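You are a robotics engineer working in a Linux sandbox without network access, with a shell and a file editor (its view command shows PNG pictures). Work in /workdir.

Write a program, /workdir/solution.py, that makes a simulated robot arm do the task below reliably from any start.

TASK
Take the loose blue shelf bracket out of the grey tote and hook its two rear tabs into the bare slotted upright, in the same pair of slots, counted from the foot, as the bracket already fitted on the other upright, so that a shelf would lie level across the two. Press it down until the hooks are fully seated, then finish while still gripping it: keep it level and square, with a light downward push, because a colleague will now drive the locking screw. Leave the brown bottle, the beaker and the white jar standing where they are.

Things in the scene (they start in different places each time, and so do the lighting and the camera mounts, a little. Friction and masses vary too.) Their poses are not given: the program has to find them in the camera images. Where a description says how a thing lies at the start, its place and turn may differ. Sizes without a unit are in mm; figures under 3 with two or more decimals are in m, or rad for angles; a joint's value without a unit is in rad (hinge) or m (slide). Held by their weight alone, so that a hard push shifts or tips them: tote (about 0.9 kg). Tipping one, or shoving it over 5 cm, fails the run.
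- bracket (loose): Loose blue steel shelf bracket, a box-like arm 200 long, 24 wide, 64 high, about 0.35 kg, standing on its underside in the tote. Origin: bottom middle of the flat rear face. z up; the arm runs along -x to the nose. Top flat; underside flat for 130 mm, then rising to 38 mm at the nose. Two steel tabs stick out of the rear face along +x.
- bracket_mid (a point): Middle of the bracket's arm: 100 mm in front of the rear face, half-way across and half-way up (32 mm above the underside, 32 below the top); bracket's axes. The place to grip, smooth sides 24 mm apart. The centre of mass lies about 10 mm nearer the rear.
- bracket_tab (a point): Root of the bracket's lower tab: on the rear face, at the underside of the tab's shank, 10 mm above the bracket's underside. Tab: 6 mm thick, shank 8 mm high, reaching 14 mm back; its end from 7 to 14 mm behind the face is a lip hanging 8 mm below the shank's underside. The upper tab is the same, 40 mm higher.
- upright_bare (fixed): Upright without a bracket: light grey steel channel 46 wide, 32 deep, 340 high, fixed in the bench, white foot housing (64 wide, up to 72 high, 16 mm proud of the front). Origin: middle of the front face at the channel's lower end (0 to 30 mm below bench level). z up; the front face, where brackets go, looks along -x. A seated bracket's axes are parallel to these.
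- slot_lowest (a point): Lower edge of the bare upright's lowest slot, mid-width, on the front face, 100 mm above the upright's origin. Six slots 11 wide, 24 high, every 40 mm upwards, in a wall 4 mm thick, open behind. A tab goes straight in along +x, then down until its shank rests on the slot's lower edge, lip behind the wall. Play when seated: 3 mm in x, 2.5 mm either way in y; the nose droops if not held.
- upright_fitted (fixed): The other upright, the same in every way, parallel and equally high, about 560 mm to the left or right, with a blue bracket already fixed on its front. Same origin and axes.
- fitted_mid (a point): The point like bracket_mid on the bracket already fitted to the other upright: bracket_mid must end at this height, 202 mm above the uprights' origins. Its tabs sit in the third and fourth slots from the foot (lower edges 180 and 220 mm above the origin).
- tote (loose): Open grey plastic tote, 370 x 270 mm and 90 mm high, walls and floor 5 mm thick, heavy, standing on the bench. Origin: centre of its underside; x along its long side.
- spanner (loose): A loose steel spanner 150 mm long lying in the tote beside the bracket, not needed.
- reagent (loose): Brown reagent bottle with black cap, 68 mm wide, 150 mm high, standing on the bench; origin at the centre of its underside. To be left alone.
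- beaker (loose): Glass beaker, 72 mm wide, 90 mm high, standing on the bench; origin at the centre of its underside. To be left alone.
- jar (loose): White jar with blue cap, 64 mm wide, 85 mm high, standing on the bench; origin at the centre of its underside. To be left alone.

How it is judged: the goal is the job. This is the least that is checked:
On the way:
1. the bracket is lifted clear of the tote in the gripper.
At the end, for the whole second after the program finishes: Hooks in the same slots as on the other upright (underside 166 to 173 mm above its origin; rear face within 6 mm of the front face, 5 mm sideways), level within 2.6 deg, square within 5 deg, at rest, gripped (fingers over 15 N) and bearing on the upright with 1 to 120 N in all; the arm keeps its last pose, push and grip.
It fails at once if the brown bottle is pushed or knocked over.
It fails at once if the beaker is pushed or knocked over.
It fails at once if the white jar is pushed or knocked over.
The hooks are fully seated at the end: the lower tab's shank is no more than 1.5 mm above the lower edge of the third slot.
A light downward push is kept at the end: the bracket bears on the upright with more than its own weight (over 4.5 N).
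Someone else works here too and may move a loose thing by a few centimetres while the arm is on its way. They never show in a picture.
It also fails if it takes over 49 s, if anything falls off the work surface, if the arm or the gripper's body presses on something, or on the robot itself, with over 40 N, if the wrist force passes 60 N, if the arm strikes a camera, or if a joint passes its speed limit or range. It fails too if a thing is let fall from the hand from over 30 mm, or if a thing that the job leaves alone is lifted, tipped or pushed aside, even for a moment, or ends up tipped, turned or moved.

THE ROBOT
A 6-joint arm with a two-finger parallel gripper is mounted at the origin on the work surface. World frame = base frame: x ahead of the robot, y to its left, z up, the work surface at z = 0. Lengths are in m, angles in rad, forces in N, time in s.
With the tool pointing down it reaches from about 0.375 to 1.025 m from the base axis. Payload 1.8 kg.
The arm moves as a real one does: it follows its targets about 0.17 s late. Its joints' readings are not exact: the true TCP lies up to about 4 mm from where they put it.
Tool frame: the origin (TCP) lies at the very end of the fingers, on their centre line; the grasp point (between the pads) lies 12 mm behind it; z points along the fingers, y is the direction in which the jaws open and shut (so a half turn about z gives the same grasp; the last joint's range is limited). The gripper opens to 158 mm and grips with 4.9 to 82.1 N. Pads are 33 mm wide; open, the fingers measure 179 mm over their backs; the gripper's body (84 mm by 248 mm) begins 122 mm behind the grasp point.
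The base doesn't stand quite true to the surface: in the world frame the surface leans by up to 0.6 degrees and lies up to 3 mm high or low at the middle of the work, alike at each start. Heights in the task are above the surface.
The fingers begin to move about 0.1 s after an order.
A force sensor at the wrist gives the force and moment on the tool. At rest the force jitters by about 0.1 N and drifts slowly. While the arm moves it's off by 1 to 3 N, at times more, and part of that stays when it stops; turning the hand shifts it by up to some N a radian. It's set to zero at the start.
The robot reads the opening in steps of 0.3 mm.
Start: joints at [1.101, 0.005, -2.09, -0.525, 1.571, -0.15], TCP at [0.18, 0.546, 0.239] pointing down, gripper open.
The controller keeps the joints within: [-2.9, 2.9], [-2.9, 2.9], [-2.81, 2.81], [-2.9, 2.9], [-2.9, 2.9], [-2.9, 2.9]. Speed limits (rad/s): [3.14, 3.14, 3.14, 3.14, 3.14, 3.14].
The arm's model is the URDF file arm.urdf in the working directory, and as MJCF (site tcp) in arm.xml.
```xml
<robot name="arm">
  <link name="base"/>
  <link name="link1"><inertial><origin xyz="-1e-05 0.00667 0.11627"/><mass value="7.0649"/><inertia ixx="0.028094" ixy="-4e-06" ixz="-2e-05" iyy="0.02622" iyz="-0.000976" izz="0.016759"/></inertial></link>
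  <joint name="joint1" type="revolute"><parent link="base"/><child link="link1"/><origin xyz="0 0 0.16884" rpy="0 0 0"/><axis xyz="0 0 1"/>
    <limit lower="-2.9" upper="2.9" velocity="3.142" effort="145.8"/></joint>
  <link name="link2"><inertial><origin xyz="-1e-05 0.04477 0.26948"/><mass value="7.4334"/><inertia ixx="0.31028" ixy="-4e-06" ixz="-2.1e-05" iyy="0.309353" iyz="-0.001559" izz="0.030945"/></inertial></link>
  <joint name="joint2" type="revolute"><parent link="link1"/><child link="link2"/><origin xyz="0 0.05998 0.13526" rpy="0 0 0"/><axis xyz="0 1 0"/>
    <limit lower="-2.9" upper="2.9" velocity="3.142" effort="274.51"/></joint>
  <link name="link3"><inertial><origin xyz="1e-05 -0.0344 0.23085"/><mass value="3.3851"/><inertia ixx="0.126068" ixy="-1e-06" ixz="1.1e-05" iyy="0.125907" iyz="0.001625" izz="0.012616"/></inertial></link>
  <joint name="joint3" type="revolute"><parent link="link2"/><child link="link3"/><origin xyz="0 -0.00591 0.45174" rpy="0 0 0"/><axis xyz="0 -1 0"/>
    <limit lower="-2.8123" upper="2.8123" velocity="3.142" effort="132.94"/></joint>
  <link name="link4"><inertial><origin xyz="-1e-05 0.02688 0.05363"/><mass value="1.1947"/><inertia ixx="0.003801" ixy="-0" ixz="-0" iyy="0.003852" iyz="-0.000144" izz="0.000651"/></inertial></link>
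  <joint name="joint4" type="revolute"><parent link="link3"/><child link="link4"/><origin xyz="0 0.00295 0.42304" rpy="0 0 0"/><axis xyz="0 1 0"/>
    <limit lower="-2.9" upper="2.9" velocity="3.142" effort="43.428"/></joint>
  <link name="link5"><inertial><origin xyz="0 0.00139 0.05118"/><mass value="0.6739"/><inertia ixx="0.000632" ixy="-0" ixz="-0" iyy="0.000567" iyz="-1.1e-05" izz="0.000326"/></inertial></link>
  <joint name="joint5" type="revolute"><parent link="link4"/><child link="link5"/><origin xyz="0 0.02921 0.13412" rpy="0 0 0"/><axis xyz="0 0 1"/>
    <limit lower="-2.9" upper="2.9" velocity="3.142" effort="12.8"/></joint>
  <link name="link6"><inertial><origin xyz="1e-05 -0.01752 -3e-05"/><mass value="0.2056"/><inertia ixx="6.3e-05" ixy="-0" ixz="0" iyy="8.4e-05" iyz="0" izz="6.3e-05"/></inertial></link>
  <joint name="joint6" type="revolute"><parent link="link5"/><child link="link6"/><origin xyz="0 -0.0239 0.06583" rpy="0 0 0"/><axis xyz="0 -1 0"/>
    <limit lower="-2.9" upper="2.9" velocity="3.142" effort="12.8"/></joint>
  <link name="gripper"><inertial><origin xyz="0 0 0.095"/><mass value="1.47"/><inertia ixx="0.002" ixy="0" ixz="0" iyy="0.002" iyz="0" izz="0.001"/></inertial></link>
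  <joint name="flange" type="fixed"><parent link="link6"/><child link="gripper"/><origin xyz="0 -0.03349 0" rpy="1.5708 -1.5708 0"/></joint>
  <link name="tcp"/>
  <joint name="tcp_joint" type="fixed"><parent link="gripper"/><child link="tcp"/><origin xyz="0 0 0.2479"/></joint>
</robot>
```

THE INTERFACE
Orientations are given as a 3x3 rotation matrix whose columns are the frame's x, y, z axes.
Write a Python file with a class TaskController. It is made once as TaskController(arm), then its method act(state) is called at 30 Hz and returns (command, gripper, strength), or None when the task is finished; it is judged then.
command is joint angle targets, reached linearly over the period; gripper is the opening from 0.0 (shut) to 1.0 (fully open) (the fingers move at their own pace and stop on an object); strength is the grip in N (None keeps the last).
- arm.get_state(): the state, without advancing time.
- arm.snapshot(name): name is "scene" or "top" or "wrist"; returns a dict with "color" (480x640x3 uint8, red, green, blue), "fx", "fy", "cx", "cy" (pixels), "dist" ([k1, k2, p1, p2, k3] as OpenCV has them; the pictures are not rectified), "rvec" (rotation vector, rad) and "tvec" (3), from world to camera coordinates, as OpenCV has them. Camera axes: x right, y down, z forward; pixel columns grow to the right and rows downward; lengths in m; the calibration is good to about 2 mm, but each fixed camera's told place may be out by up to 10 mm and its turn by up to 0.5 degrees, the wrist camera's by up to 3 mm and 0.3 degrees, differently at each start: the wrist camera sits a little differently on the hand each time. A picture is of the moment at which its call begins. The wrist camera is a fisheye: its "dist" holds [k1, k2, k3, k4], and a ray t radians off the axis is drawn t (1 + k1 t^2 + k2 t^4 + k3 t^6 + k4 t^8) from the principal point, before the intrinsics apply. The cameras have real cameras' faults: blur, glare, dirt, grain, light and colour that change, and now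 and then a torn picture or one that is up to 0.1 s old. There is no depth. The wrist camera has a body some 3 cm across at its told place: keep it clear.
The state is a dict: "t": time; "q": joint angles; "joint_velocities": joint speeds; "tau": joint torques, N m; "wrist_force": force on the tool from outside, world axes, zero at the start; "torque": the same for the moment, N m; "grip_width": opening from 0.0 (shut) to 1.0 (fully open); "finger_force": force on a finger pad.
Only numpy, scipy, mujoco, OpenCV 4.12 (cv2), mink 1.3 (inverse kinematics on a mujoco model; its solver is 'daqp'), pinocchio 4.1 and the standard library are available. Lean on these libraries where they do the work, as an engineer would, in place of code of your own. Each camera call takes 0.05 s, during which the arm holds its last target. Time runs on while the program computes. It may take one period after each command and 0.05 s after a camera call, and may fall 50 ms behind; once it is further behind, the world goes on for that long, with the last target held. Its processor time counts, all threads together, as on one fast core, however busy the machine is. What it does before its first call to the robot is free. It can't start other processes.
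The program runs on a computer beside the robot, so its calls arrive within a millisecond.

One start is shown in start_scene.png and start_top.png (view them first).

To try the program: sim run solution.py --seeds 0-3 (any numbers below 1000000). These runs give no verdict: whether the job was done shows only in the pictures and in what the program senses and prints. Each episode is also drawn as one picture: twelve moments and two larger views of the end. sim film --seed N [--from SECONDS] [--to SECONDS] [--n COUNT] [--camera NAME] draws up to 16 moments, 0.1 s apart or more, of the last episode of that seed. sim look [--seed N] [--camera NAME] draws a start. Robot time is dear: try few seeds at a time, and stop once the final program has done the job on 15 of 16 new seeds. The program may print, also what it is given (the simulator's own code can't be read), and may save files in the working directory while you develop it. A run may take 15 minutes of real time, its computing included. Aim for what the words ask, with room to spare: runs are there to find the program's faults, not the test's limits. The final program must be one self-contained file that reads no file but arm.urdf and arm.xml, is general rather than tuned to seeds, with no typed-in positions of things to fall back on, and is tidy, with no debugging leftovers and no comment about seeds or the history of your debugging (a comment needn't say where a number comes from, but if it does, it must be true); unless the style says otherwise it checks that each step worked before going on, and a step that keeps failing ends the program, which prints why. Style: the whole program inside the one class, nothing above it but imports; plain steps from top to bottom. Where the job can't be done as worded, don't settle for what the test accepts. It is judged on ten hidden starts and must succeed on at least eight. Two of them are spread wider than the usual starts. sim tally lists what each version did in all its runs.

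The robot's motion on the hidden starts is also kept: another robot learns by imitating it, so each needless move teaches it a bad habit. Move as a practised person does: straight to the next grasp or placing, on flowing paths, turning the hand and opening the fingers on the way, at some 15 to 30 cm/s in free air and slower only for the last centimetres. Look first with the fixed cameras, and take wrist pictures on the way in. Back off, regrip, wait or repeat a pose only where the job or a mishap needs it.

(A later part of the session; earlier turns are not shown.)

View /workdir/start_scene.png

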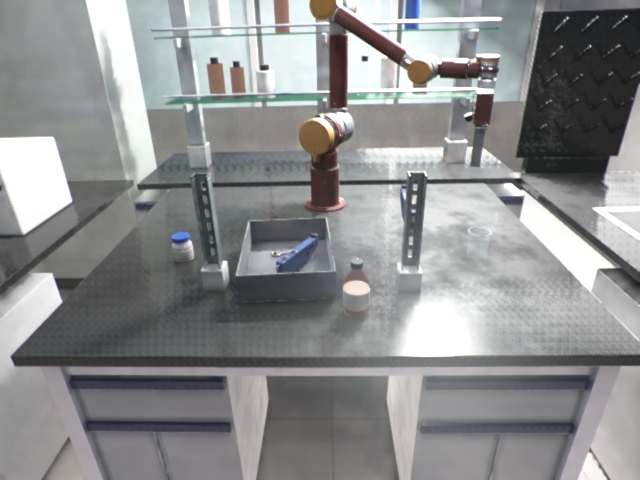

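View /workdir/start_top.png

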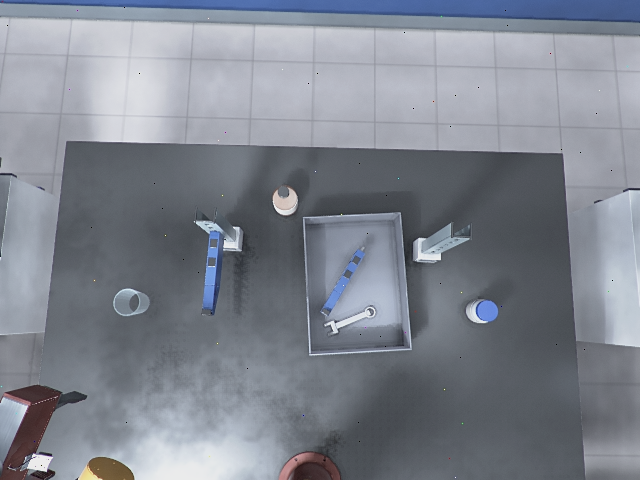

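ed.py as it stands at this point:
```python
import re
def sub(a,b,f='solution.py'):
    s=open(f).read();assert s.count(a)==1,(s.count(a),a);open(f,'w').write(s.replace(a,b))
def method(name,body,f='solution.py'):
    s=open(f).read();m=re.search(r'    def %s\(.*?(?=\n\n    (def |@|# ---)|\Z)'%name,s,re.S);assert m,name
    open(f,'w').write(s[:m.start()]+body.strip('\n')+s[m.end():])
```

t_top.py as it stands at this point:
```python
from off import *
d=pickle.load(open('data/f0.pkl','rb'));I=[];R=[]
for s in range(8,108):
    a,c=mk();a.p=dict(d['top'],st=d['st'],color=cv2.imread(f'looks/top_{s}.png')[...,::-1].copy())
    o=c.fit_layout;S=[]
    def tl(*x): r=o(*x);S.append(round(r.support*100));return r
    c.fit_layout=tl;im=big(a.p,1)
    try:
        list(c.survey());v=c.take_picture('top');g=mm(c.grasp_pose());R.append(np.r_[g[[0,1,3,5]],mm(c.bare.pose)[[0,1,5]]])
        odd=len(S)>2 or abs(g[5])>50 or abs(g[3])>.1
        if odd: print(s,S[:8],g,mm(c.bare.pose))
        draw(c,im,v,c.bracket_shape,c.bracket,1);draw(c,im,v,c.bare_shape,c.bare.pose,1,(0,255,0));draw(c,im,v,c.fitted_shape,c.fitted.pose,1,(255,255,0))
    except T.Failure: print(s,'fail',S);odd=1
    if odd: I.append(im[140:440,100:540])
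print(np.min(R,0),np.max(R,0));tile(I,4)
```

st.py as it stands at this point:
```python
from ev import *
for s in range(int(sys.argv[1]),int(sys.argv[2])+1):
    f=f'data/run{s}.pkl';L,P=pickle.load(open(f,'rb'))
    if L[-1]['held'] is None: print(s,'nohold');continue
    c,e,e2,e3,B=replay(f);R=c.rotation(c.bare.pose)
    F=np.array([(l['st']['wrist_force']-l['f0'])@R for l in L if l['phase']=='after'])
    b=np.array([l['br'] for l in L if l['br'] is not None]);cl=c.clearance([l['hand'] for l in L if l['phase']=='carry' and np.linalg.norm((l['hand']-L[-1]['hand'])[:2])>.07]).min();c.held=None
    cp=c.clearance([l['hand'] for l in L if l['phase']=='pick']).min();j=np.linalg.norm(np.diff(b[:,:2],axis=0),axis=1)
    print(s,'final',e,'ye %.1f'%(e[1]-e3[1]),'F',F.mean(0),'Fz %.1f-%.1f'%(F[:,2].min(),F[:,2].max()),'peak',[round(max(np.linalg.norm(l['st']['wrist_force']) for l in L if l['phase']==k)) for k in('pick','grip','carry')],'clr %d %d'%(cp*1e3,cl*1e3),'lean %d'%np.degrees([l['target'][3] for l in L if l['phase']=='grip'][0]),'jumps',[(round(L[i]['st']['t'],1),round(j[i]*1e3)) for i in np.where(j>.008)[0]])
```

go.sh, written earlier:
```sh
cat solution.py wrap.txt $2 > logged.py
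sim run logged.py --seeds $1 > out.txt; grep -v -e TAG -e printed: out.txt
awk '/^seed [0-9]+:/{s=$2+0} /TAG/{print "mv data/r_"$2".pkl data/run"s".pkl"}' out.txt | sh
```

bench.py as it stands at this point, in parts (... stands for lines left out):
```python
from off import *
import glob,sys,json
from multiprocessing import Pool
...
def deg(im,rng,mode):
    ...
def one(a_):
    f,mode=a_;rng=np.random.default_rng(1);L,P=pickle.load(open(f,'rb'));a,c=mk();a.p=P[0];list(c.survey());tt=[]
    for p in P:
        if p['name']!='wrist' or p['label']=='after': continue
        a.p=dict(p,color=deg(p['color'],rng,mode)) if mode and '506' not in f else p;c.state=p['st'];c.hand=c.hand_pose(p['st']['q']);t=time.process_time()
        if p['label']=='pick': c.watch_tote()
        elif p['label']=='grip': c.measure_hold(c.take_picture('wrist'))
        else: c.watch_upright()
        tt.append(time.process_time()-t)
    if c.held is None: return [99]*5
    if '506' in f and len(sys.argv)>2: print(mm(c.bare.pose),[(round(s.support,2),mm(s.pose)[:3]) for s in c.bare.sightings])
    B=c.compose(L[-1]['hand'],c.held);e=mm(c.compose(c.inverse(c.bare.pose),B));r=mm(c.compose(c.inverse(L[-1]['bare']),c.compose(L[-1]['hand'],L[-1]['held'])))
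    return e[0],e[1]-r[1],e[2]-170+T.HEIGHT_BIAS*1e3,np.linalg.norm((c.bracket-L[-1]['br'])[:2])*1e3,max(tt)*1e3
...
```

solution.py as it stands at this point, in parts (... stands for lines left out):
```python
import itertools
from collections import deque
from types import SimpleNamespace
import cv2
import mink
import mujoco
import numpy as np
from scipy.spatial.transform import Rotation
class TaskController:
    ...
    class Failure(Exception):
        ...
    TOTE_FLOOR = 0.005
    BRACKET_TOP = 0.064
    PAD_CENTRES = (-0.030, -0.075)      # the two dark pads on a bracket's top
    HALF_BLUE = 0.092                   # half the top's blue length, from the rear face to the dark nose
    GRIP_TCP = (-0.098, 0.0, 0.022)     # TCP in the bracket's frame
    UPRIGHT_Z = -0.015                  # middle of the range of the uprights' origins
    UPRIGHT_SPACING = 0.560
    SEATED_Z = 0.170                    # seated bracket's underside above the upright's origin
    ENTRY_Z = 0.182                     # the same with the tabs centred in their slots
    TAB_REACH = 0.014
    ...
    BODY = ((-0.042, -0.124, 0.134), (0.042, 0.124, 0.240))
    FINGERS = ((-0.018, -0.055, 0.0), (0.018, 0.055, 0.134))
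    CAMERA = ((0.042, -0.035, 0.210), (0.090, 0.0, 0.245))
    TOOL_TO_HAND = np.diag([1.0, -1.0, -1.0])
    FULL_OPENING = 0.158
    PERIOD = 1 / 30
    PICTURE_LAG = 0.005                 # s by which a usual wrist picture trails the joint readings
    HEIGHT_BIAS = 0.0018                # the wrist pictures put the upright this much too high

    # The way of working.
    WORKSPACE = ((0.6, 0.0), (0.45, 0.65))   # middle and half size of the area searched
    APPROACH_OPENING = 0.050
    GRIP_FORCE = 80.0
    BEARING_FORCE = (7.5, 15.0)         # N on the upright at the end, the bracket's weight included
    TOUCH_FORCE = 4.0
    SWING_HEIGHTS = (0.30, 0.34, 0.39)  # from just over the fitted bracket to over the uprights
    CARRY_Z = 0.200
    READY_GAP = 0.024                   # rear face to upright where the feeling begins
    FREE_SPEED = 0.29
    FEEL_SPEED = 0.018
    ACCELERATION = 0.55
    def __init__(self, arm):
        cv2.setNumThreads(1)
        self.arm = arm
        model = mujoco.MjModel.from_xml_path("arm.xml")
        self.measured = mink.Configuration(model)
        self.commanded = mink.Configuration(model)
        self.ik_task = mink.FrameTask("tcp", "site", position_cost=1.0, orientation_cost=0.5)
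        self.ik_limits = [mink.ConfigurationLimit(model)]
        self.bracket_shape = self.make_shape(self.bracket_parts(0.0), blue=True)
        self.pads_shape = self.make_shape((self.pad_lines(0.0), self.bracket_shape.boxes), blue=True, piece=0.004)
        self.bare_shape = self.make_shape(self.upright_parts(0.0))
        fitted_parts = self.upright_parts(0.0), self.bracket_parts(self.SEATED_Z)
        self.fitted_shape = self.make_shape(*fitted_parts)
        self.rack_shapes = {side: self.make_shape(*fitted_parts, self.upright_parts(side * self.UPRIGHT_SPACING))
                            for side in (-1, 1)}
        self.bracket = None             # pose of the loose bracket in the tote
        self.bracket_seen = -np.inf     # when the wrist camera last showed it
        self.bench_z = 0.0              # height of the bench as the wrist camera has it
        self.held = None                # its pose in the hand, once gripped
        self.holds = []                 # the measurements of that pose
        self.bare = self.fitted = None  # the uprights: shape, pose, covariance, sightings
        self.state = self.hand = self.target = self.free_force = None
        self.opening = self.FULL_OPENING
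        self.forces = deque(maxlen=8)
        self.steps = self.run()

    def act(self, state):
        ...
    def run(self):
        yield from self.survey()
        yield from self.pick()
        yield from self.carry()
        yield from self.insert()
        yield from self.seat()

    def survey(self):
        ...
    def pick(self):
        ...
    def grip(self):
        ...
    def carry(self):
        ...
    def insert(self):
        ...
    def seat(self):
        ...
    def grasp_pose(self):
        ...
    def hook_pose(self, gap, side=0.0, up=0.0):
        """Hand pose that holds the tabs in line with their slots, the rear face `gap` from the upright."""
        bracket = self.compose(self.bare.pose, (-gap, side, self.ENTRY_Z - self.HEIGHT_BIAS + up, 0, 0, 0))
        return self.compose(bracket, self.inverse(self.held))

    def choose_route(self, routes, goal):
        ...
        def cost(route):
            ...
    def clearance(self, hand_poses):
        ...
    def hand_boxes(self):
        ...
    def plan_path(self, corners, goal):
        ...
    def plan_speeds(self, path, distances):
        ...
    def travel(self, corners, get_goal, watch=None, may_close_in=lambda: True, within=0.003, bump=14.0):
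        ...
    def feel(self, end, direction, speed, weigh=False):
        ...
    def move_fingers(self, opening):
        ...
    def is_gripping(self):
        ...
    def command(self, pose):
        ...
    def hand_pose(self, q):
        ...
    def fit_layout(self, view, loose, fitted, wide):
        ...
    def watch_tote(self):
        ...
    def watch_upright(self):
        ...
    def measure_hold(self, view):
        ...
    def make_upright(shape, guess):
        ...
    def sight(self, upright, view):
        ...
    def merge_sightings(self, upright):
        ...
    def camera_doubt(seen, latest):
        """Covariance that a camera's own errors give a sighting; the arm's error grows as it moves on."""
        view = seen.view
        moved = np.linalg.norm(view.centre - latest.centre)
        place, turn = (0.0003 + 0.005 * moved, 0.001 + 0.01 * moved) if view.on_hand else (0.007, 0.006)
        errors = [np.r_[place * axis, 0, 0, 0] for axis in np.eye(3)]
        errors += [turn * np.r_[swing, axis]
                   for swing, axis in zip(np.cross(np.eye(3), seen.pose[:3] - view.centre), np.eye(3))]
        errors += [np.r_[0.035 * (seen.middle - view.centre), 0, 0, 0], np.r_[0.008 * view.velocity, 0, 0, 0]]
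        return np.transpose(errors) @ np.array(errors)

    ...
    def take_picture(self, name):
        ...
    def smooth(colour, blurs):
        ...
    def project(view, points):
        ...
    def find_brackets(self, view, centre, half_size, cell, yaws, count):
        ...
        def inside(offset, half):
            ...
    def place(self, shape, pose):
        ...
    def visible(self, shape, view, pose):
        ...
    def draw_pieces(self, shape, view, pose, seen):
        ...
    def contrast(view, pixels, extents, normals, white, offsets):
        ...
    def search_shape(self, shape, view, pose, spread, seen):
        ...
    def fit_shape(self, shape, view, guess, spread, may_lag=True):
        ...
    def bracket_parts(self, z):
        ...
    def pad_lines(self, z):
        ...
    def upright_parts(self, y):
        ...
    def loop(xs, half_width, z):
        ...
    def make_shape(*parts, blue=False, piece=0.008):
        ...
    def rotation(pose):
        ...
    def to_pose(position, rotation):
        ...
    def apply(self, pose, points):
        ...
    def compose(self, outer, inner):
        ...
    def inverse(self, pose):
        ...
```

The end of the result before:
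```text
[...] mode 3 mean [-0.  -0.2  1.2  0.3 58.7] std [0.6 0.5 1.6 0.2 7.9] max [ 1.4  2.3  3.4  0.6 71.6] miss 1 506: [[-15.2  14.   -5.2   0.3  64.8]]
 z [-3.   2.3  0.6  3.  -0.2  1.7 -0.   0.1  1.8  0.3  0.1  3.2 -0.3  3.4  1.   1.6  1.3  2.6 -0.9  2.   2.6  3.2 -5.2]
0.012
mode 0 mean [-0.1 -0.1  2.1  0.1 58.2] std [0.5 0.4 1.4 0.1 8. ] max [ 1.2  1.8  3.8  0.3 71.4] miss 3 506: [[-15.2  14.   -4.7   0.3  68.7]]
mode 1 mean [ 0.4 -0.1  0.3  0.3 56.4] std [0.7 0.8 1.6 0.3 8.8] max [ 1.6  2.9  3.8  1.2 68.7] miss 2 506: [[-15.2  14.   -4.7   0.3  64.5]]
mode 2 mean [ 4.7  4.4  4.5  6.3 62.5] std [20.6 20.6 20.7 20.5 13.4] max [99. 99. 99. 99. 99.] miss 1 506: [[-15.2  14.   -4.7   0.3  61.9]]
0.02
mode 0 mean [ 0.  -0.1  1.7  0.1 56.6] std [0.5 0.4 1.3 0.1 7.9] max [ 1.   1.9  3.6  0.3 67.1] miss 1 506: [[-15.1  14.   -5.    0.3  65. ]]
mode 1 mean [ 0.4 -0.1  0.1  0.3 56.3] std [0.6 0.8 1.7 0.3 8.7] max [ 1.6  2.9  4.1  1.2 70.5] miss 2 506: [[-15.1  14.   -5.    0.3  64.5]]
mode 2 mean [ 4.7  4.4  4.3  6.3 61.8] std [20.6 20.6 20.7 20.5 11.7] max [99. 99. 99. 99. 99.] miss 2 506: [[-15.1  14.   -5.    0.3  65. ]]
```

```bash
cd /workdir; export OMP_NUM_THREADS=1; python3 - <<'E'
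from ed import *
sub('0.035 * (seen.middle','0.02 * (seen.middle')
sub('    HEIGHT_BIAS = 0.0018                # the wrist pictures put the upright this much too high\n','');sub(' - self.HEIGHT_BIAS','');sub('+T.HEIGHT_BIAS*1e3','','bench.py')
sub('''        yield from self.insert()
        yield from self.seat()''','''        yield from self.hook()
        yield from self.press()''')
method('seat','''
    def press(self):
        """Settle on a light, steady push, and check that the lips went all the way down behind the wall."""
        up = self.rotation(self.bare.pose)[:, 2]
        least, most = self.BEARING_FORCE
        steady, deadline = 0.0, self.state["t"] + 8.0
        while steady < 0.5:
            if self.state["t"] > deadline:
                raise self.Failure("the downward push does not settle")
            bearing = up @ (self.forces[-1] - self.free_force)
            steady = steady + self.PERIOD if least < bearing < most else 0.0
            rise = 0.004 * (int(bearing > most - 1.0) - int(bearing < least + 1.0)) * self.PERIOD
            self.command(self.target + np.r_[rise * up, 0, 0, 0])
            yield
        drop = up @ (self.entry - self.hand[:3])
        if not (0.007 < drop < 0.020 and self.is_gripping()):
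            raise self.Failure(f"the hooks are not seated: the bracket went down {1000 * drop:.1f} mm")
        print(f"Seated {1000 * drop:.1f} mm below the entry, bearing down with {bearing:.1f} N.")
''')
method('insert','''
    def hook(self):
        """Put the tabs through their slots and down; after a miss, back off, look again and try close by."""
        shifts = [(0, 0), (0, -0.005), (0, 0.005), (0.003, 0), (-0.003, 0), (0, -0.010), (0, 0.010)]
        for attempt, shift in enumerate(shifts):
            if attempt:
                print("The tabs missed the slots; backing off to try again.")
                back = self.target[:3] - 0.018 * self.rotation(self.bare.pose)[:, 0]
                if not (yield from self.travel([(back, 0.004)], lambda: self.hook_pose(0.036, *shift), bump=45.0)):
                    raise self.Failure("the tabs are jammed")
                self.watch_upright()
            if (yield from self.insert(shift)) and (yield from self.lower()):
                return
        raise self.Failure("the tabs do not go into the slots")

    def insert(self, shift):
        """Feel forward; True if it is the rear face, not the tabs' ends, that meets the upright."""
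        forward = self.rotation(self.bare.pose)[:, 0]
        if not (yield from self.feel(self.hook_pose(-0.012, *shift), forward, self.FEEL_SPEED, weigh=True)):
            raise self.Failure("the upright is not where it was seen")
        return forward @ (self.hook_pose(0.0) - self.hand)[:3] < self.TAB_REACH / 2

    def lower(self):
        """Slide the bracket down the upright; True once the hooks rest on the slots' edges."""
        forward, _, up = self.rotation(self.bare.pose).T
        self.entry = self.target[:3].copy()
        for depth, speed in ((0.008, self.FEEL_SPEED), (0.024, self.FEEL_SPEED / 2)):
            below = np.r_[self.entry - 0.0012 * forward - depth * up, self.target[3:]]
            if (yield from self.feel(below, -up, speed)):
                return True
        return False
''')
sub('''        self.state = self.hand = self.target = self.free_force = None
''','''        self.entry = None               # where the hand was with the tabs in but not yet down
        self.free_force = None          # wrist force with the bracket touching nothing
        self.state = self.hand = self.target = None
''')
sub("'insert','seat')","'insert','lower','press')",'wrap.txt')
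E
python3 t_top.py; sh go.sh 506; sh go.sh 502; python3 st.py 506 506; python3 st.py 502 502; awk 'length>120{print FNR": "$0}' solution.py; sed -n '/def travel/,$p' solution.py | head -330
```

```text
11 [44, 16, 55, 17] [469. -30.  27.   0.   0.   0.] [502.  187.2 -33.7  -0.5  -0.   -7.7]
14 [20, 64] [594.1 116.2  27.    6.    0.  -12. ] [ 687.8 -294.8  -21.1    0.4   -1.5    4.2]
25 [45, 16, 50, 17] [609. -40.  27.   0.   0.   0.] [633.9 242.8 -33.4  -0.6  -0.7  -1.9]
26 [45, 17, 45, 17] [494.  -50.6  27.    0.    0.    6. ] [655.1 248.5 -27.9   0.2  -1.    0.5]
31 [29, 19, 54, 19] [434.1 103.8  27.    0.    0.   12. ] [ 539.7 -188.9  -32.4    0.8    0.4   -2. ]
54 [17, 44, 19, 51] [549.1  -1.2  27.    0.    0.   12. ] [ 646.  -287.3  -34.     0.2   -0.7    1.6]
56 [27, 18, 49, 18] [524.    0.6  27.    0.    0.   -6. ] [661.2 282.6 -15.5  -0.3  -0.5   4.1]
57 [40, 18, 65, 18] [ 556.  -155.5   27.     0.     0.   -48. ] [573.8 188.8 -16.7  -0.6  -0.2  -2.7]
[ 414.  -155.5    0.   -48.   455.6 -396.    -9.4] [625.1 161.2   6.   48.  760.5 381.3   8.3]
seed 506: ran (15.54 s, 0.23 s of it while the program computed)
  peaks (forces smoothed over 0.04 s; joint_speed as a share of its limit): {'wrist_N': 13.46, 'joint_speed': 0.3}
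    Seated 14.8 mm below the entry, bearing down with 11.8 N.
    end t=13.0
seed 506 drawn, picture: /workdir/pics/film_40_506.png
1 run
seed 502: ran (14.34 s, 0.23 s of it while the program computed)
  peaks (forces smoothed over 0.04 s; joint_speed as a share of its limit): {'wrist_N': 15.9, 'joint_speed': 0.25}
    Seated 9.4 mm below the entry, bearing down with 8.4 N.
    end t=11.8
seed 502 drawn, picture: /workdir/pics/film_41_502.png
1 run
506 final [  0.8  -0.9 167.6  -0.1  -0.2  -0.1] ye 0.1 F [-10.4  -4.3  11.7] Fz 11.5-11.9 peak [4, 3, 7] clr 50 50 lean 0 jumps []
502 final [  0.2   1.4 172.6  -0.1  -0.1   0.3] ye -0.3 F [-12.1   4.3  12.9] Fz 9.5-13.6 peak [3, 3, 7] clr 50 40 lean 0 jumps []
    def travel(self, corners, get_goal, watch=None, may_close_in=lambda: True, within=0.003, bump=14.0):
        """Move along a rounded path, calling `watch` on the way and bending towards the goal as it changes.

        Returns True once the hand is `within` the goal, or False on meeting a force over `bump`.
        """
        planned = goal = get_goal()
        path, distances = self.plan_path(corners, planned)
        speeds = self.plan_speeds(path, distances)
        done, next_look, deadline = 0.0, self.state["t"] + 0.6, self.state["t"] + 12.0
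        eased, shift = np.zeros(6), np.zeros(6)
        while done < distances[-1] or np.linalg.norm((self.hand - goal)[:3]) > within:
            if self.state["t"] > deadline:
                raise self.Failure("the arm does not reach its goal" if may_close_in() else "the goal is not in sight")
            if np.linalg.norm(self.forces[-1]) > bump:
                self.command(self.hand)
                return False
            left = distances[-1] - done
            off_line = np.linalg.norm((goal - planned - shift)[:2])
            pace = 1.0 if off_line < 0.005 and may_close_in() else np.clip((left - 0.06) / 0.06, 0, 1)
            done = min(done + pace * np.interp(done, distances, speeds) * self.PERIOD, distances[-1])
            eased += 0.26 * (goal - planned - eased)
            shift += 0.26 * (eased - shift)
            self.command(np.array([np.interp(done, distances, axis) for axis in path.T]) + shift)
            yield
            if watch and (left > 0.006 or pace == 0) and self.state["t"] >= next_look:
                next_look = self.state["t"] + 0.33
                watch()
                goal = get_goal()
        return True

    def feel(self, end, direction, speed, weigh=False):
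        """Creep along the line that runs in `direction` to `end`; stop and return True on a touch.

        With `weigh`, the first moments, still in free air, give the force that counts as no touch.
        """
        along = np.r_[direction, 0, 0, 0]
        start = self.state["t"]
        while along @ (end - self.target) > 0:
            if weigh and self.state["t"] < start + 0.25:
                self.free_force = np.mean(self.forces, axis=0)
            offset = end - self.target
            self.command(self.target + 0.3 * (offset - along * (along @ offset)) + along * speed * self.PERIOD)
            yield
            if direction @ (self.free_force - self.forces[-1]) > self.TOUCH_FORCE:
                self.command(self.target - along * (along @ (self.target - self.hand)))
                return True
        return False

    def move_fingers(self, opening):
        self.opening = opening
        start, widths = self.state["t"], deque(maxlen=3)
        while self.state["t"] < start + 2.0:
            yield
            widths.append(self.state["grip_width"] * self.FULL_OPENING)
            if self.state["t"] > start + 0.3 and np.ptp(widths) < 0.0002:
                if opening > 0 or self.state["finger_force"] > 0.8 * self.GRIP_FORCE:
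                    return

    def is_gripping(self):
        width = self.state["grip_width"] * self.FULL_OPENING
        return abs(width - 0.024) < 0.003 and self.state["finger_force"] > 15.0

    def command(self, pose):
        """Set the joint targets for a hand pose."""
        self.target = pose
        turn = mink.SO3.from_matrix(self.rotation(pose) @ self.TOOL_TO_HAND)
        self.ik_task.set_target(mink.SE3.from_rotation_and_translation(turn, pose[:3]))
        for _ in range(3):
            velocity = mink.solve_ik(self.commanded, [self.ik_task], 1.0, "daqp", damping=1e-6, limits=self.ik_limits)
            self.commanded.integrate_inplace(velocity, 1.0)
        if np.linalg.norm(self.ik_task.compute_error(self.commanded)) > 0.08:
            raise self.Failure("the pose that the job needs is out of the arm's reach")

    def hand_pose(self, q):
        self.measured.update(np.array(q))
        tcp = self.measured.get_transform_frame_to_world("tcp", "site")
        return self.to_pose(tcp.translation(), tcp.rotation().as_matrix() @ self.TOOL_TO_HAND)

    # ---------------------------------------------------------------- looking

    def fit_layout(self, view, loose, fitted, wide):
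        """Take one blue bar as the loose bracket, the other as the fitted one, and fit the rack around them."""
        top = self.apply(fitted, (-self.HALF_BLUE, 0, self.BRACKET_TOP))
        top_z = self.UPRIGHT_Z + self.SEATED_Z + self.BRACKET_TOP
        top = view.centre + (top - view.centre) * (top_z - view.centre[2]) / (top[2] - view.centre[2])
        away = self.rotation(fitted)[:, 0]
        away = away * np.sign(away @ top)                   # the rack faces the robot
        beside = np.cross(away, loose[:3] - top)[2]
        side = 1 if beside > 0 else -1
        spread = np.diag(np.square([0.009, 0.009, 0.010, 0.007, 0.007, 0.015]))
        layout = SimpleNamespace(loose=loose, fitted=None, side=side, support=0.0)
        if not 0.08 < abs(beside) < self.UPRIGHT_SPACING:   # the tote stands between the uprights
            return layout
        turns, slides = (range(-8, 9), (-0.04, 0.0, 0.04)) if wide else (range(-4, 5), (0.0,))
        for turn, slide in itertools.product(turns, slides):
            yaw = np.arctan2(away[1], away[0]) + np.radians(1.5 * turn)
            guess = self.compose((*top[:2], self.UPRIGHT_Z, 0, 0, yaw), (self.HALF_BLUE + slide, 0, 0, 0, 0, 0))
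            fit = self.fit_shape(self.rack_shapes[side], view, guess, spread)
            if fit and fit.support > layout.support:
                layout.fitted, layout.support = fit.pose, fit.support
        return layout

    def watch_tote(self):
        """Update the loose bracket, which may have been moved, and the uprights from a wrist picture."""
        if np.linalg.norm((self.hand - self.bracket)[:2]) > 0.55:
            return                                          # too far off to be worth a picture
        view = self.take_picture("wrist")
        self.sight(self.bare, view)
        self.sight(self.fitted, view)
        middle = self.apply(self.bracket, (-0.1, 0, self.BRACKET_TOP))
        yaws = self.bracket[5] + np.radians(range(-30, 31, 5))
        guesses = [self.bracket, *self.find_brackets(view, middle[:2], (0.19, 0.19), 0.004, yaws, 1)]
        spread = np.diag(np.square([0.006, 0.006, 0.004, 0.005, 0.005, 0.04]))
        fits = [self.fit_shape(self.bracket_shape, view, guess, spread) for guess in guesses]
        fit = max(filter(None, fits), key=lambda fit: fit.support, default=None)
        if fit and fit.support > 0.4:
            self.bracket = np.r_[fit.pose[:2], self.TOTE_FLOOR, 0, 0, fit.pose[5]]
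            self.bracket_seen = self.state["t"]
            self.bench_z += 0.4 * (fit.pose[2] - self.TOTE_FLOOR - self.bench_z)

    def watch_upright(self):
        """Update the bare upright and the held bracket from one wrist picture."""
        view = self.take_picture("wrist")
        self.sight(self.bare, view)
        self.measure_hold(view)

    def measure_hold(self, view):
        """Find the gripped bracket's pose in the hand, by its outline and then by its crisper pads."""
        pose = self.compose(view.hand, self.inverse((*self.GRIP_TCP, 0, 0, 0)))
        for shape, sigma in ((self.bracket_shape, 0.004), (self.pads_shape, 0.001)):
            spread = np.diag(np.square([sigma, sigma, 0.005, 0.002, 0.003, 0.008]))
            fit = self.fit_shape(shape, view, pose, spread, may_lag=False)
            if fit is None or fit.support < 0.35:
                return False
            pose = fit.pose
        self.holds.append(self.compose(self.inverse(view.hand), pose))
        self.held = np.median(self.holds, axis=0)
        return True

    @staticmethod
    def make_upright(shape, guess):
        spread = np.diag(np.square([0.012, 0.012, 0.010, 0.008, 0.008, 0.008]))
        return SimpleNamespace(shape=shape, pose=guess, spread=spread, first_pose=guess, first_spread=spread,
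                               sightings=[])

    def sight(self, upright, view):
        """Look for an upright in a picture, both close to where it is believed to be and farther afield."""
        near = self.fit_shape(upright.shape, view, upright.pose, upright.spread + np.diag([6e-6] * 3 + [2e-5] * 3))
        far = self.fit_shape(upright.shape, view, upright.first_pose, upright.first_spread)
        fit = far if far and far.support > 0.08 + (near.support if near else 0) else near
        if fit and fit.support > 0.2:
            upright.sightings.append(fit)
            self.merge_sightings(upright)

    def merge_sightings(self, upright):
        """Set an upright's pose to the one that most sightings agree on; old or torn pictures drop out."""
        sightings = upright.sightings
        doubts = np.array([self.camera_doubt(seen, sightings[-1].view) for seen in sightings])
        informations = np.array([seen.information for seen in sightings])
        informations = informations @ np.linalg.inv(np.eye(6) + doubts @ informations)
        trust = np.minimum([seen.support / 0.6 for seen in sightings], 1) ** 2
        offsets = np.array([seen.pose - upright.first_pose for seen in sightings])
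        prior = np.linalg.inv(upright.first_spread)
        means = offsets                                     # each sighting starts a candidate
        for _ in range(8):
            misses = offsets - means[:, None]
            agreement = 1 / (1 + np.einsum("cni,nij,cnj->cn", misses, informations, misses) / 12)
            weights = trust * agreement ** 2
            spreads = np.linalg.inv(prior + np.tensordot(weights, informations, 1))
            means = np.einsum("cij,cj->ci", spreads, weights @ np.einsum("nij,nj->ni", informations, offsets))
        best = np.argmax(agreement @ trust - np.sum(means @ prior * means, axis=1) / 12)
        upright.pose, upright.spread = upright.first_pose + means[best], spreads[best]

    @staticmethod
    def camera_doubt(seen, latest):
        """Covariance that a camera's own errors give a sighting; the arm's error grows as it moves on."""
        view = seen.view
        moved = np.linalg.norm(view.centre - latest.centre)
        place, turn = (0.0003 + 0.005 * moved, 0.001 + 0.01 * moved) if view.on_hand else (0.007, 0.006)
        errors = [np.r_[place * axis, 0, 0, 0] for axis in np.eye(3)]
        errors += [turn * np.r_[swing, axis]
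                   for swing, axis in zip(np.cross(np.eye(3), seen.pose[:3] - view.centre), np.eye(3))]
        errors += [np.r_[0.02 * (seen.middle - view.centre), 0, 0, 0], np.r_[0.008 * view.velocity, 0, 0, 0]]
        return np.transpose(errors) @ np.array(errors)

    # ---------------------------------------------------------------- picture work

    def take_picture(self, name):
        """A smoothed picture with its camera; a wrist picture gets the pose that the hand had when it was exposed."""
        state = self.arm.get_state()
        shot = self.arm.snapshot(name)
        turn = cv2.Rodrigues(np.array(shot["rvec"], float))[0]
        image, grain = self.smooth(shot["color"], (0.8, 1.2, 1.7) if name == "wrist" else (0.8,))
        view = SimpleNamespace(
            image=image, grain=grain,
            matrix=np.array([[shot["fx"], 0, shot["cx"]], [0, shot["fy"], shot["cy"]], [0, 0, 1]]),
            dist=np.array(shot["dist"], float), turn=turn, centre=-turn.T @ np.ravel(shot["tvec"]),
            on_hand=name == "wrist", hand=self.hand_pose(state["q"]), velocity=np.zeros(3))
        if view.on_hand:
            before = self.hand_pose(state["q"] - self.PICTURE_LAG * np.array(state["joint_velocities"]))
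            back = self.compose(before, self.inverse(view.hand))
            centre = self.apply(back, view.centre)
            view.velocity = (view.centre - centre) / self.PICTURE_LAG
            view.hand, view.centre, view.turn = before, centre, turn @ self.rotation(back).T
        return view

    @staticmethod
    def smooth(colour, blurs):
        """Blur a picture no more than its grain needs; also returns the grain left, in grey levels per pixel."""
        for blur in blurs:
            image = cv2.GaussianBlur(colour.astype(np.float32), (0, 0), blur)
            grain = float(np.percentile(np.abs(image[1::8, ::8] - image[::8, ::8]), 65))
            if grain < 1.8:
                break
        return image, grain

    @staticmethod
    def project(view, points):
        lens = cv2.fisheye if view.on_hand else cv2
        local = ((points - view.centre) @ view.turn.T).reshape(-1, 1, 3)
        pixels = lens.projectPoints(local, np.zeros(3), np.zeros(3), view.matrix, view.dist)[0]
        return pixels.reshape(*points.shape[:-1], 2)

    def find_brackets(self, view, centre, half_size, cell, yaws, count):
        """Rough poses of the best blue bars in a patch of the bench, taken as standing in the tote."""
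        corner = np.r_[np.subtract(centre, half_size), self.TOTE_FLOOR + self.BRACKET_TOP]
        plane = view.turn @ np.column_stack([(cell, 0, 0), (0, cell, 0), corner - view.centre])
        lens = cv2.fisheye if view.on_hand else cv2
        size = tuple(int(2 * half / cell) for half in half_size)
        maps = lens.initUndistortRectifyMap(view.matrix, view.dist, np.eye(3), np.linalg.inv(plane), size, cv2.CV_32FC1)
        red, _, blue = cv2.split(cv2.remap(view.image, *maps, cv2.INTER_LINEAR))
        blueness = (blue - red) / (blue + red + 80)
        blueness = np.maximum(blueness - np.median(blueness), -0.03)
        if not view.on_hand:                                # take out broad patches: the jar's cap, lens flare
            disc = cv2.getStructuringElement(cv2.MORPH_ELLIPSE, (round(0.055 / cell),) * 2)
            blueness -= cv2.morphologyEx(cv2.medianBlur(blueness, 3), cv2.MORPH_OPEN, disc)

        reach = int(0.11 / cell)
        x, y = np.meshgrid(*[cell * np.arange(-reach, reach + 1)] * 2)

        def inside(offset, half):
            return np.clip((half - np.abs(offset)) / cell + 0.5, 0, 1)

        scores = []
        for yaw in yaws:
            along, across = x * np.cos(yaw) + y * np.sin(yaw), y * np.cos(yaw) - x * np.sin(yaw)
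            bar = inside(along, self.HALF_BLUE) * inside(across, 0.013)
            bar -= sum(inside(along - self.HALF_BLUE - pad, 0.011) for pad in self.PAD_CENTRES) * inside(across, 0.009)
            around = inside(along, 0.108) * inside(across, 0.034)
            template = (bar / bar.sum() - around / around.sum()).astype(np.float32)
            scores.append(cv2.matchTemplate(blueness, template, cv2.TM_CCORR))
        scores = np.array(scores)
        best, poses = scores.max(axis=0), []
        for _ in range(count):
            _, score, _, (column, row) = cv2.minMaxLoc(best)
            if score > 0.03:
                middle = corner[:2] + cell * np.array([column + reach, row + reach])
                yaw = yaws[scores[:, row, column].argmax()]
                poses.append(self.compose((*middle, self.TOTE_FLOOR, 0, 0, yaw), (self.HALF_BLUE, 0, 0, 0, 0, 0)))
                cv2.circle(best, (column, row), reach, 0.0, -1)
        return poses

    def place(self, shape, pose):
        """A shape's edge pieces in the world; the foot meets the bench however deep the upright is set."""
        world = self.apply(pose, shape.points)
        world[shape.on_bench, 2] = self.bench_z
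        return world

    def visible(self, shape, view, pose):
        """Which of a shape's edge pieces the camera can see."""
        world = self.place(shape, pose)
        pixels = self.project(view, world)
        seen = np.all((pixels > 6) & (pixels < np.array(view.image.shape[1::-1]) - 7), axis=1)
        seen &= (world - view.centre) @ view.turn[2] > 0.05
        blockers = [(pose, shape.boxes + np.array([[0.0003], [-0.0003]]))]
        if view.on_hand:
            boxes = [self.BODY] if shape.blue else self.hand_boxes()
            blockers.append((view.hand, np.array(boxes) + np.array([[-0.002], [0.002]])))
        for frame, boxes in blockers:
            turn = self.rotation(frame)
            rays = ((world[seen] - view.centre) @ turn)[:, None] + 1e-12
            low, high = (boxes - (view.centre - frame[:3]) @ turn).transpose(1, 0, 2)
            enter = np.minimum(low / rays, high / rays).max(axis=2)
            leave = np.maximum(low / rays, high / rays).min(axis=2)
            seen[seen] = ~np.any((enter < leave) & (enter < 1) & (leave > 0), axis=1)
        return seen

    def draw_pieces(self, shape, view, pose, seen):
        """The edge pieces' pixels, extents and normals, and how the pixels change with the pose."""
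        world, turn = self.place(shape, pose)[seen], self.rotation(pose)
        pixels = self.project(view, world[:, None] + 1e-5 * np.vstack([np.zeros(3), np.eye(3)]))
        slope = (pixels[:, 1:] - pixels[:, :1]).transpose(0, 2, 1) / 1e-5
        extents = np.einsum("nij,nj->ni", slope, shape.extents[seen] @ turn.T)
        normals = extents[:, ::-1] * (1, -1) / (np.linalg.norm(extents, axis=1, keepdims=True) + 1e-9)
        normals[np.einsum("ni,nij,nj->n", normals, slope, shape.to_white[seen] @ turn.T) < 0] *= -1
        axes = Rotation.from_euler("z", pose[5]).as_matrix().T
        swing = np.cross(axes, (world - pose[:3])[:, None]).transpose(0, 2, 1)
        return pixels[:, 0], extents, normals, np.concatenate([slope, slope @ swing], axis=2)

    @staticmethod
    def contrast(view, pixels, extents, normals, white, offsets):
        """Size and sign of the colour change across each edge piece, at offsets from where it is expected."""
        steps = np.r_[offsets[0] - 0.5, offsets, offsets[-1] + 0.5]
        spots = (pixels[:, None, None] + np.linspace(-0.4, 0.4, 5)[:, None, None] * extents[:, None, None]
                 + steps[:, None] * normals[:, None, None]).astype(np.float32)
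        colours = cv2.remap(view.image, spots.reshape(-1, len(steps), 2), None, cv2.INTER_LINEAR,
                            borderMode=cv2.BORDER_REPLICATE).reshape(len(pixels), 5, len(steps), 3).mean(axis=1)
        change = colours[:, 2:] - colours[:, :-2]
        size = np.where(white[:, None], change.sum(axis=2) / np.sqrt(3), np.linalg.norm(change, axis=2))
        return np.maximum(size - 2 * view.grain, 0), np.sign(change.sum(axis=2))

    def search_shape(self, shape, view, pose, spread, seen):
        """Slide the shape over the picture, as far as `spread` allows, to where most edges lie under it."""
        pixels, extents, normals, slopes = self.draw_pieces(shape, view, pose, seen)
        root = np.linalg.cholesky(spread)
        _, sizes, ways = np.linalg.svd(slopes.reshape(-1, 6) @ root, full_matrices=False)
        counts = np.clip(2 * sizes[:2] / np.sqrt(len(pixels)), 2, 20).astype(int)
        grid = np.array(list(itertools.product(*(np.linspace(-3, 3, 2 * n + 1) for n in counts))))
        ways = ways[:2] @ root.T
        spots = (pixels.ravel() + grid @ (ways @ slopes.reshape(-1, 6).T)).reshape(len(grid), -1, 2).astype(np.float32)
        mix = (-1.0, 0.0, 1.0) if shape.blue else (0.6, 0.3, 0.1)
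        plane = cv2.transform(view.image, np.array([mix]))
        change = sum(cv2.remap(cv2.Sobel(plane, -1, 1 - i, i, scale=0.125), spots, None, cv2.INTER_LINEAR)
                     * normals[:, i] for i in range(2))
        change = np.where(shape.white[seen], change, np.maximum(np.abs(change) - 1.2 * view.grain, 0))
        weights = np.minimum(np.linalg.norm(extents, axis=1), 8)
        scores = (change / (np.abs(change) + 4)) @ weights / weights.sum() - 0.003 * np.sum(grid ** 2, axis=1)
        return pose + grid[scores.argmax()] @ ways

    def fit_shape(self, shape, view, guess, spread, may_lag=True):
```

```bash
cd /workdir; sim run solution.py --seeds 7000-7007 | grep -v -e printed
```

```text
seed 7000: ran (14.87 s, 0.26 s of it while the program computed)
  peaks (forces smoothed over 0.04 s; joint_speed as a share of its limit): {'wrist_N': 20.82, 'joint_speed': 0.26}
    Seated 11.0 mm below the entry, bearing down with 13.6 N.
seed 7001: ran (14.16 s, 0.24 s of it while the program computed)
  peaks (forces smoothed over 0.04 s; joint_speed as a share of its limit): {'wrist_N': 20.98, 'joint_speed': 0.29}
    Seated 12.4 mm below the entry, bearing down with 12.7 N.
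seed 7002: ran (13.56 s, 0.24 s of it while the program computed)
  peaks (forces smoothed over 0.04 s; joint_speed as a share of its limit): {'wrist_N': 7.74, 'joint_speed': 0.25}
    Seated 13.4 mm below the entry, bearing down with 8.4 N.
seed 7003: ran (14.63 s, 0.25 s of it while the program computed)
  peaks (forces smoothed over 0.04 s; joint_speed as a share of its limit): {'wrist_N': 21.68, 'joint_speed': 0.24}
    Seated 12.2 mm below the entry, bearing down with 14.1 N.
seed 7004: ran (13.67 s, 0.26 s of it while the program computed)
  peaks (forces smoothed over 0.04 s; joint_speed as a share of its limit): {'wrist_N': 15.64, 'joint_speed': 0.24}
    Seated 10.1 mm below the entry, bearing down with 8.9 N.
seed 7005: ran (14.03 s, 0.27 s of it while the program computed)
  peaks (forces smoothed over 0.04 s; joint_speed as a share of its limit): {'wrist_N': 13.21, 'joint_speed': 0.35}
    Seated 11.9 mm below the entry, bearing down with 11.6 N.
seed 7006: ran (14.02 s, 0.24 s of it while the program computed)
  peaks (forces smoothed over 0.04 s; joint_speed as a share of its limit): {'wrist_N': 12.56, 'joint_speed': 0.23}
    Seated 13.3 mm below the entry, bearing down with 13.1 N.
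seed 7007: ran (14.43 s, 0.27 s of it while the program computed)
  peaks (forces smoothed over 0.04 s; joint_speed as a share of its limit): {'wrist_N': 18.18, 'joint_speed': 0.34}
    Seated 10.2 mm below the entry, bearing down with 12.4 N.
seed 7000 drawn, picture: /workdir/pics/film_49_7000.png
seed 7001 drawn, picture: /workdir/pics/film_49_7001.png
seed 7002 drawn, picture: /workdir/pics/film_49_7002.png
seed 7003 drawn, picture: /workdir/pics/film_49_7003.png
seed 7004 drawn, picture: /workdir/pics/film_49_7004.png
seed 7005 drawn, picture: /workdir/pics/film_49_7005.png
seed 7006 drawn, picture: /workdir/pics/film_49_7006.png
seed 7007 drawn, picture: /workdir/pics/film_49_7007.png
8 run
```

```bash
cd /workdir; sim run solution.py --seeds 7008-7015 | grep -v -e printed -e drawn; python3 - <<'E'
import cv2,glob,numpy as np
I=[]
for s in range(7000,7016):
    f=cv2.imread(glob.glob(f'pics/film_*_{s}.png')[0]);I.append(np.hstack([f[:225,:300],f[450:675,900:],f[675:900,100:450]]))
cv2.imwrite('m.png',np.vstack([np.hstack(I[i:i+2]) for i in range(0,16,2)]))
E
sim tally solution.py
```

View /workdir/m.png

```text
seed 7008: ran (14.5 s, 0.25 s of it while the program computed)
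  peaks (forces smoothed over 0.04 s; joint_speed as a share of its limit): {'wrist_N': 11.22, 'joint_speed': 0.35}
    Seated 12.5 mm below the entry, bearing down with 12.3 N.
seed 7009: ran (13.17 s, 0.26 s of it while the program computed)
  peaks (forces smoothed over 0.04 s; joint_speed as a share of its limit): {'wrist_N': 8.54, 'joint_speed': 0.29}
    Seated 12.1 mm below the entry, bearing down with 8.5 N.
seed 7010: ran (13.88 s, 0.25 s of it while the program computed)
  peaks (forces smoothed over 0.04 s; joint_speed as a share of its limit): {'wrist_N': 18.9, 'joint_speed': 0.3}
    Seated 12.7 mm below the entry, bearing down with 12.8 N.
seed 7011: ran (14.08 s, 0.25 s of it while the program computed)
  peaks (forces smoothed over 0.04 s; joint_speed as a share of its limit): {'wrist_N': 13.62, 'joint_speed': 0.26}
    Seated 10.7 mm below the entry, bearing down with 11.9 N.
seed 7012: ran (13.49 s, 0.28 s of it while the program computed)
  peaks (forces smoothed over 0.04 s; joint_speed as a share of its limit): {'wrist_N': 11.45, 'joint_speed': 0.29}
    Seated 12.8 mm below the entry, bearing down with 12.0 N.
seed 7013: ran (13.92 s, 0.24 s of it while the program computed)
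  peaks (forces smoothed over 0.04 s; joint_speed as a share of its limit): {'wrist_N': 14.95, 'joint_speed': 0.28}
    Seated 11.9 mm below the entry, bearing down with 12.9 N.
seed 7014: ran (14.22 s, 0.26 s of it while the program computed)
  peaks (forces smoothed over 0.04 s; joint_speed as a share of its limit): {'wrist_N': 12.88, 'joint_speed': 0.37}
    Seated 12.1 mm below the entry, bearing down with 12.0 N.
seed 7015: ran (13.93 s, 0.25 s of it while the program computed)
  peaks (forces smoothed over 0.04 s; joint_speed as a share of its limit): {'wrist_N': 13.83, 'joint_speed': 0.23}
    Seated 12.5 mm below the entry, bearing down with 10.9 N.
8 run
versions 1-1: 4 runs
version 2, probe1.py: 2 runs, on seeds 0-1; peak wrist force 6 N, highest fall 0 mm, largest shift of a thing to be left alone 0 mm
version 3, logged.py: 3 runs, on seeds 0-2; peak wrist force 11 N, highest fall 0 mm, largest shift of a thing to be left alone 0 mm
version 4, logged.py: 6 runs, on seeds 9-14; peak wrist force 24 N, highest fall 0 mm, largest shift of a thing to be left alone 0 mm
version 5, logged.py: 8 runs, on seeds 38-45; peak wrist force 20 N, highest fall 0 mm, largest shift of a thing to be left alone 0 mm
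version 6, logged.py: 1 runs, on seeds 16; peak wrist force 12 N, highest fall 0 mm, largest shift of a thing to be left alone 0 mm
version 7, logged.py: 1 runs, on seeds 14; peak wrist force 15 N, highest fall 0 mm, largest shift of a thing to be left alone 0 mm
version 8, logged.py: 1 runs, on seeds 15; peak wrist force 52 N, highest fall 0 mm, largest shift of a thing to be left alone 0 mm
version 9, logged.py: 3 runs, on seeds 11,56,76; peak wrist force 20 N, highest fall 0 mm, largest shift of a thing to be left alone 0 mm
version 10, solution.py: 8 runs, on seeds 500-507; peak wrist force 19 N, highest fall 0 mm, largest shift of a thing to be left alone 0 mm
version 11, logged.py: 2 runs, on seeds 502,506; peak wrist force 12 N, highest fall 0 mm, largest shift of a thing to be left alone 0 mm
version 12, logged.py: 2 runs, on seeds 502,506; peak wrist force 16 N, highest fall 0 mm, largest shift of a thing to be left alone 0 mm
version 13, solution.py as it stands: 16 runs, on seeds 7000-7015; peak wrist force 22 N, highest fall 0 mm, largest shift of a thing to be left alone 0 mm
```

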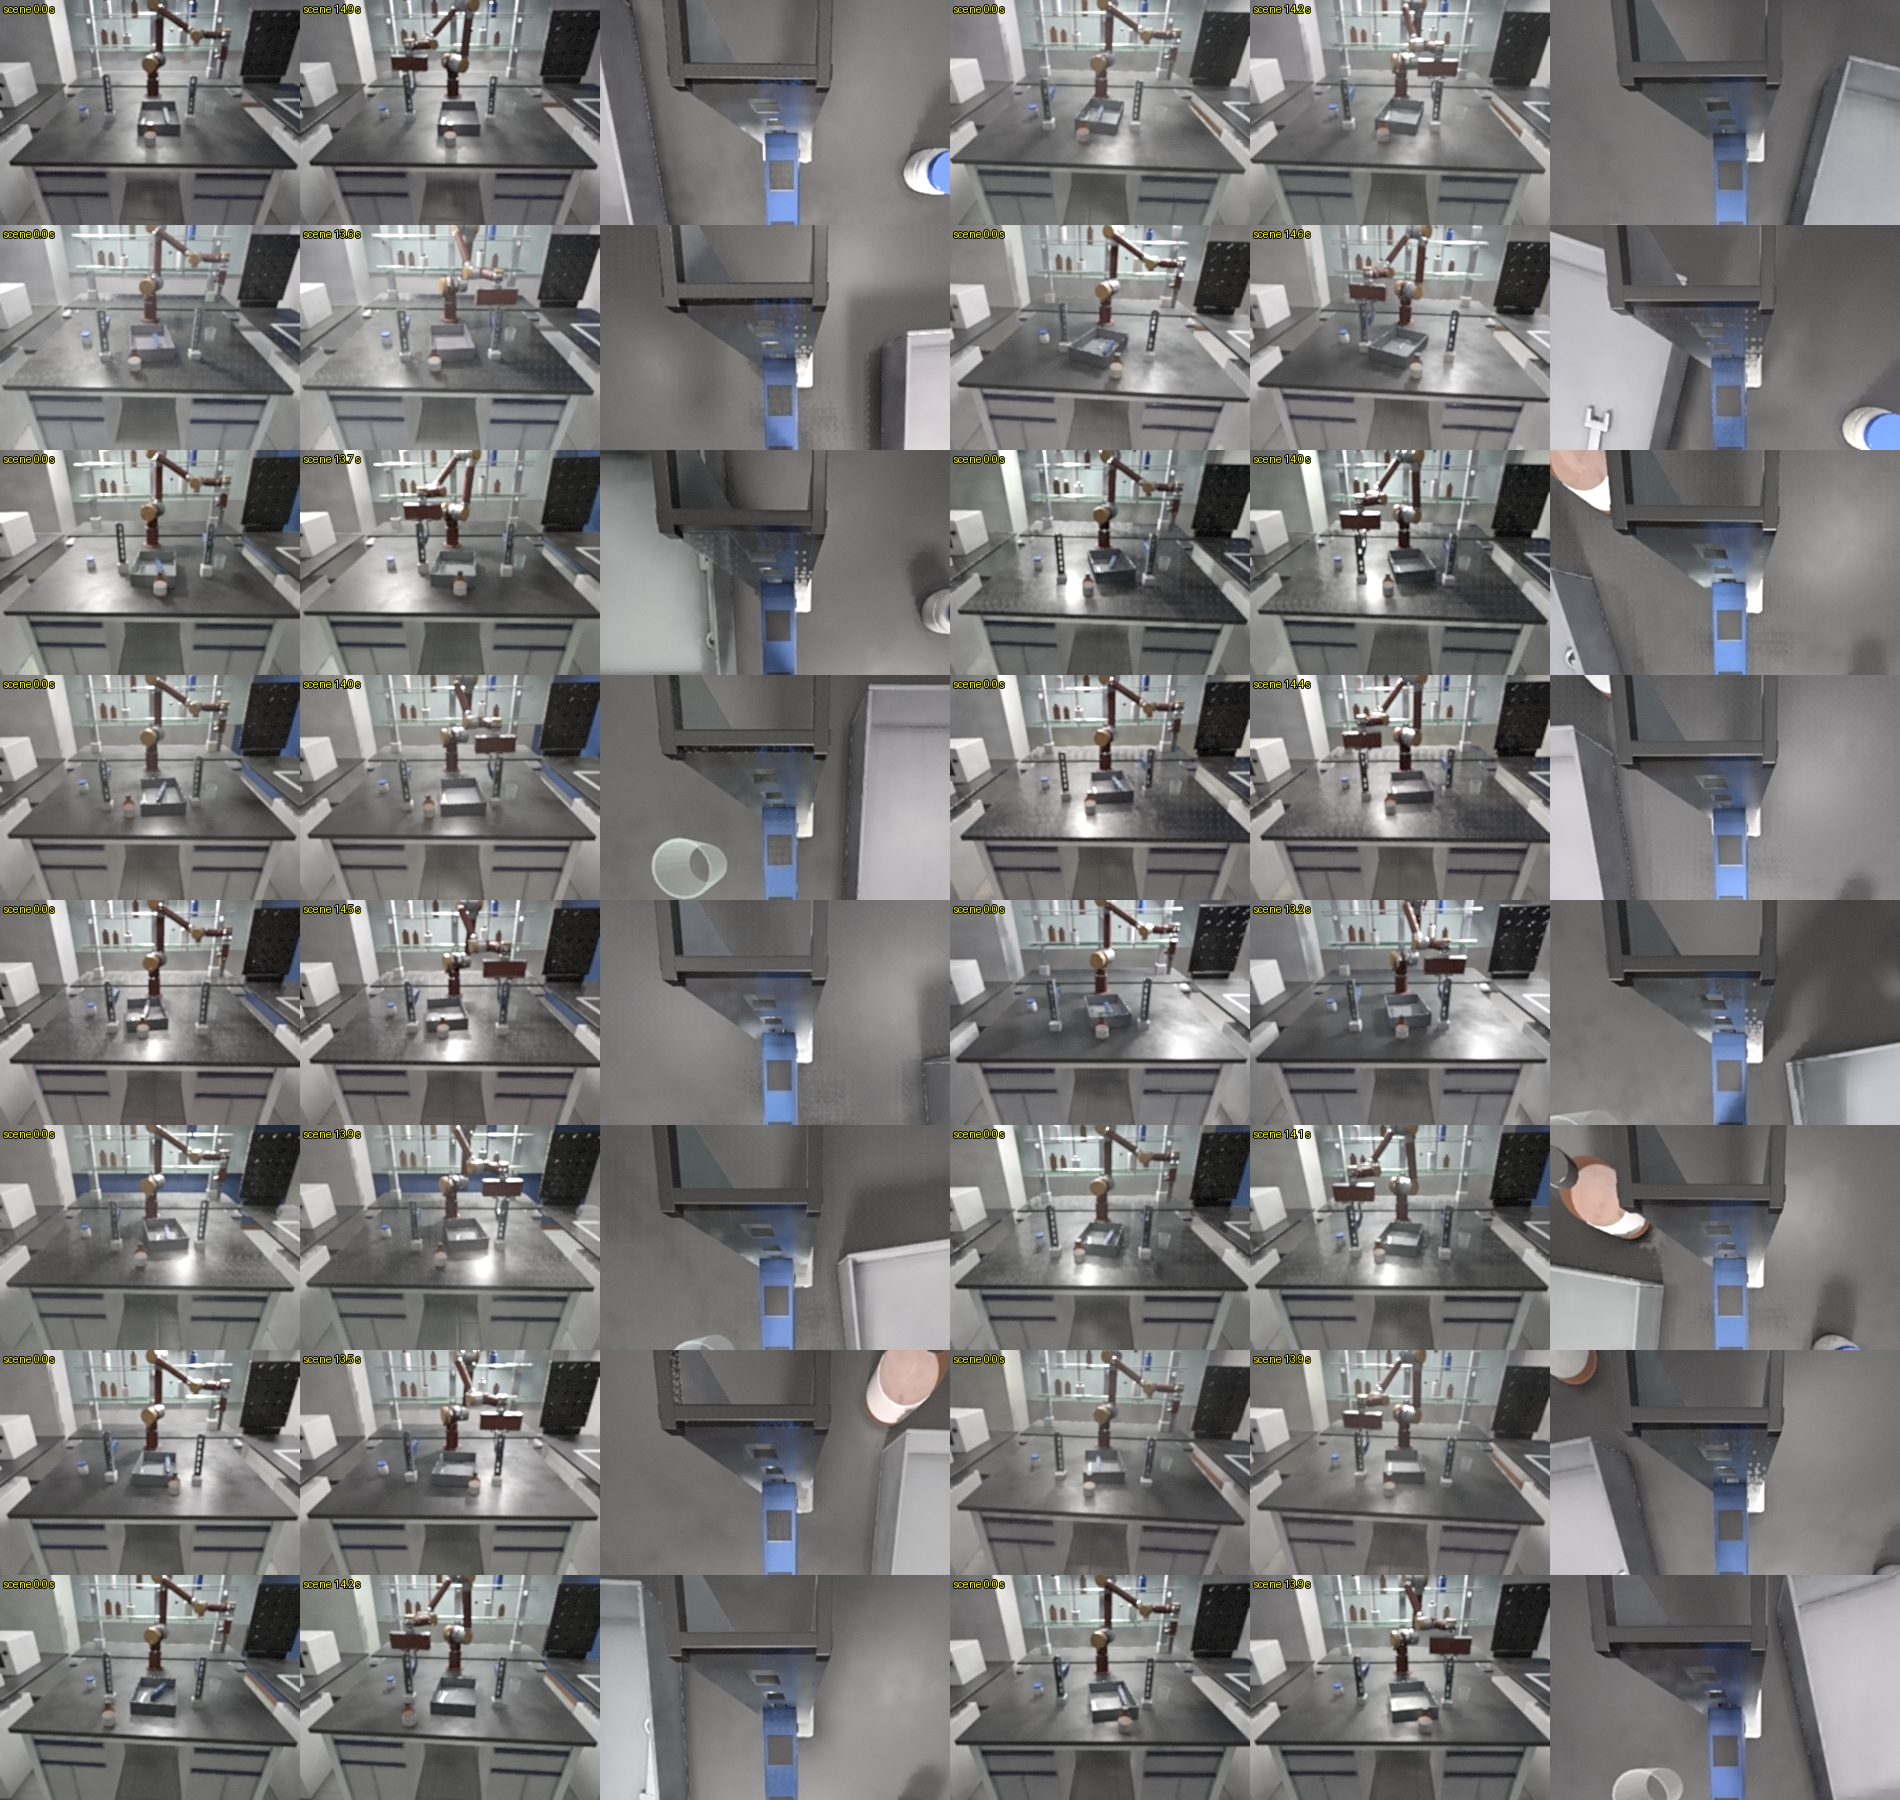

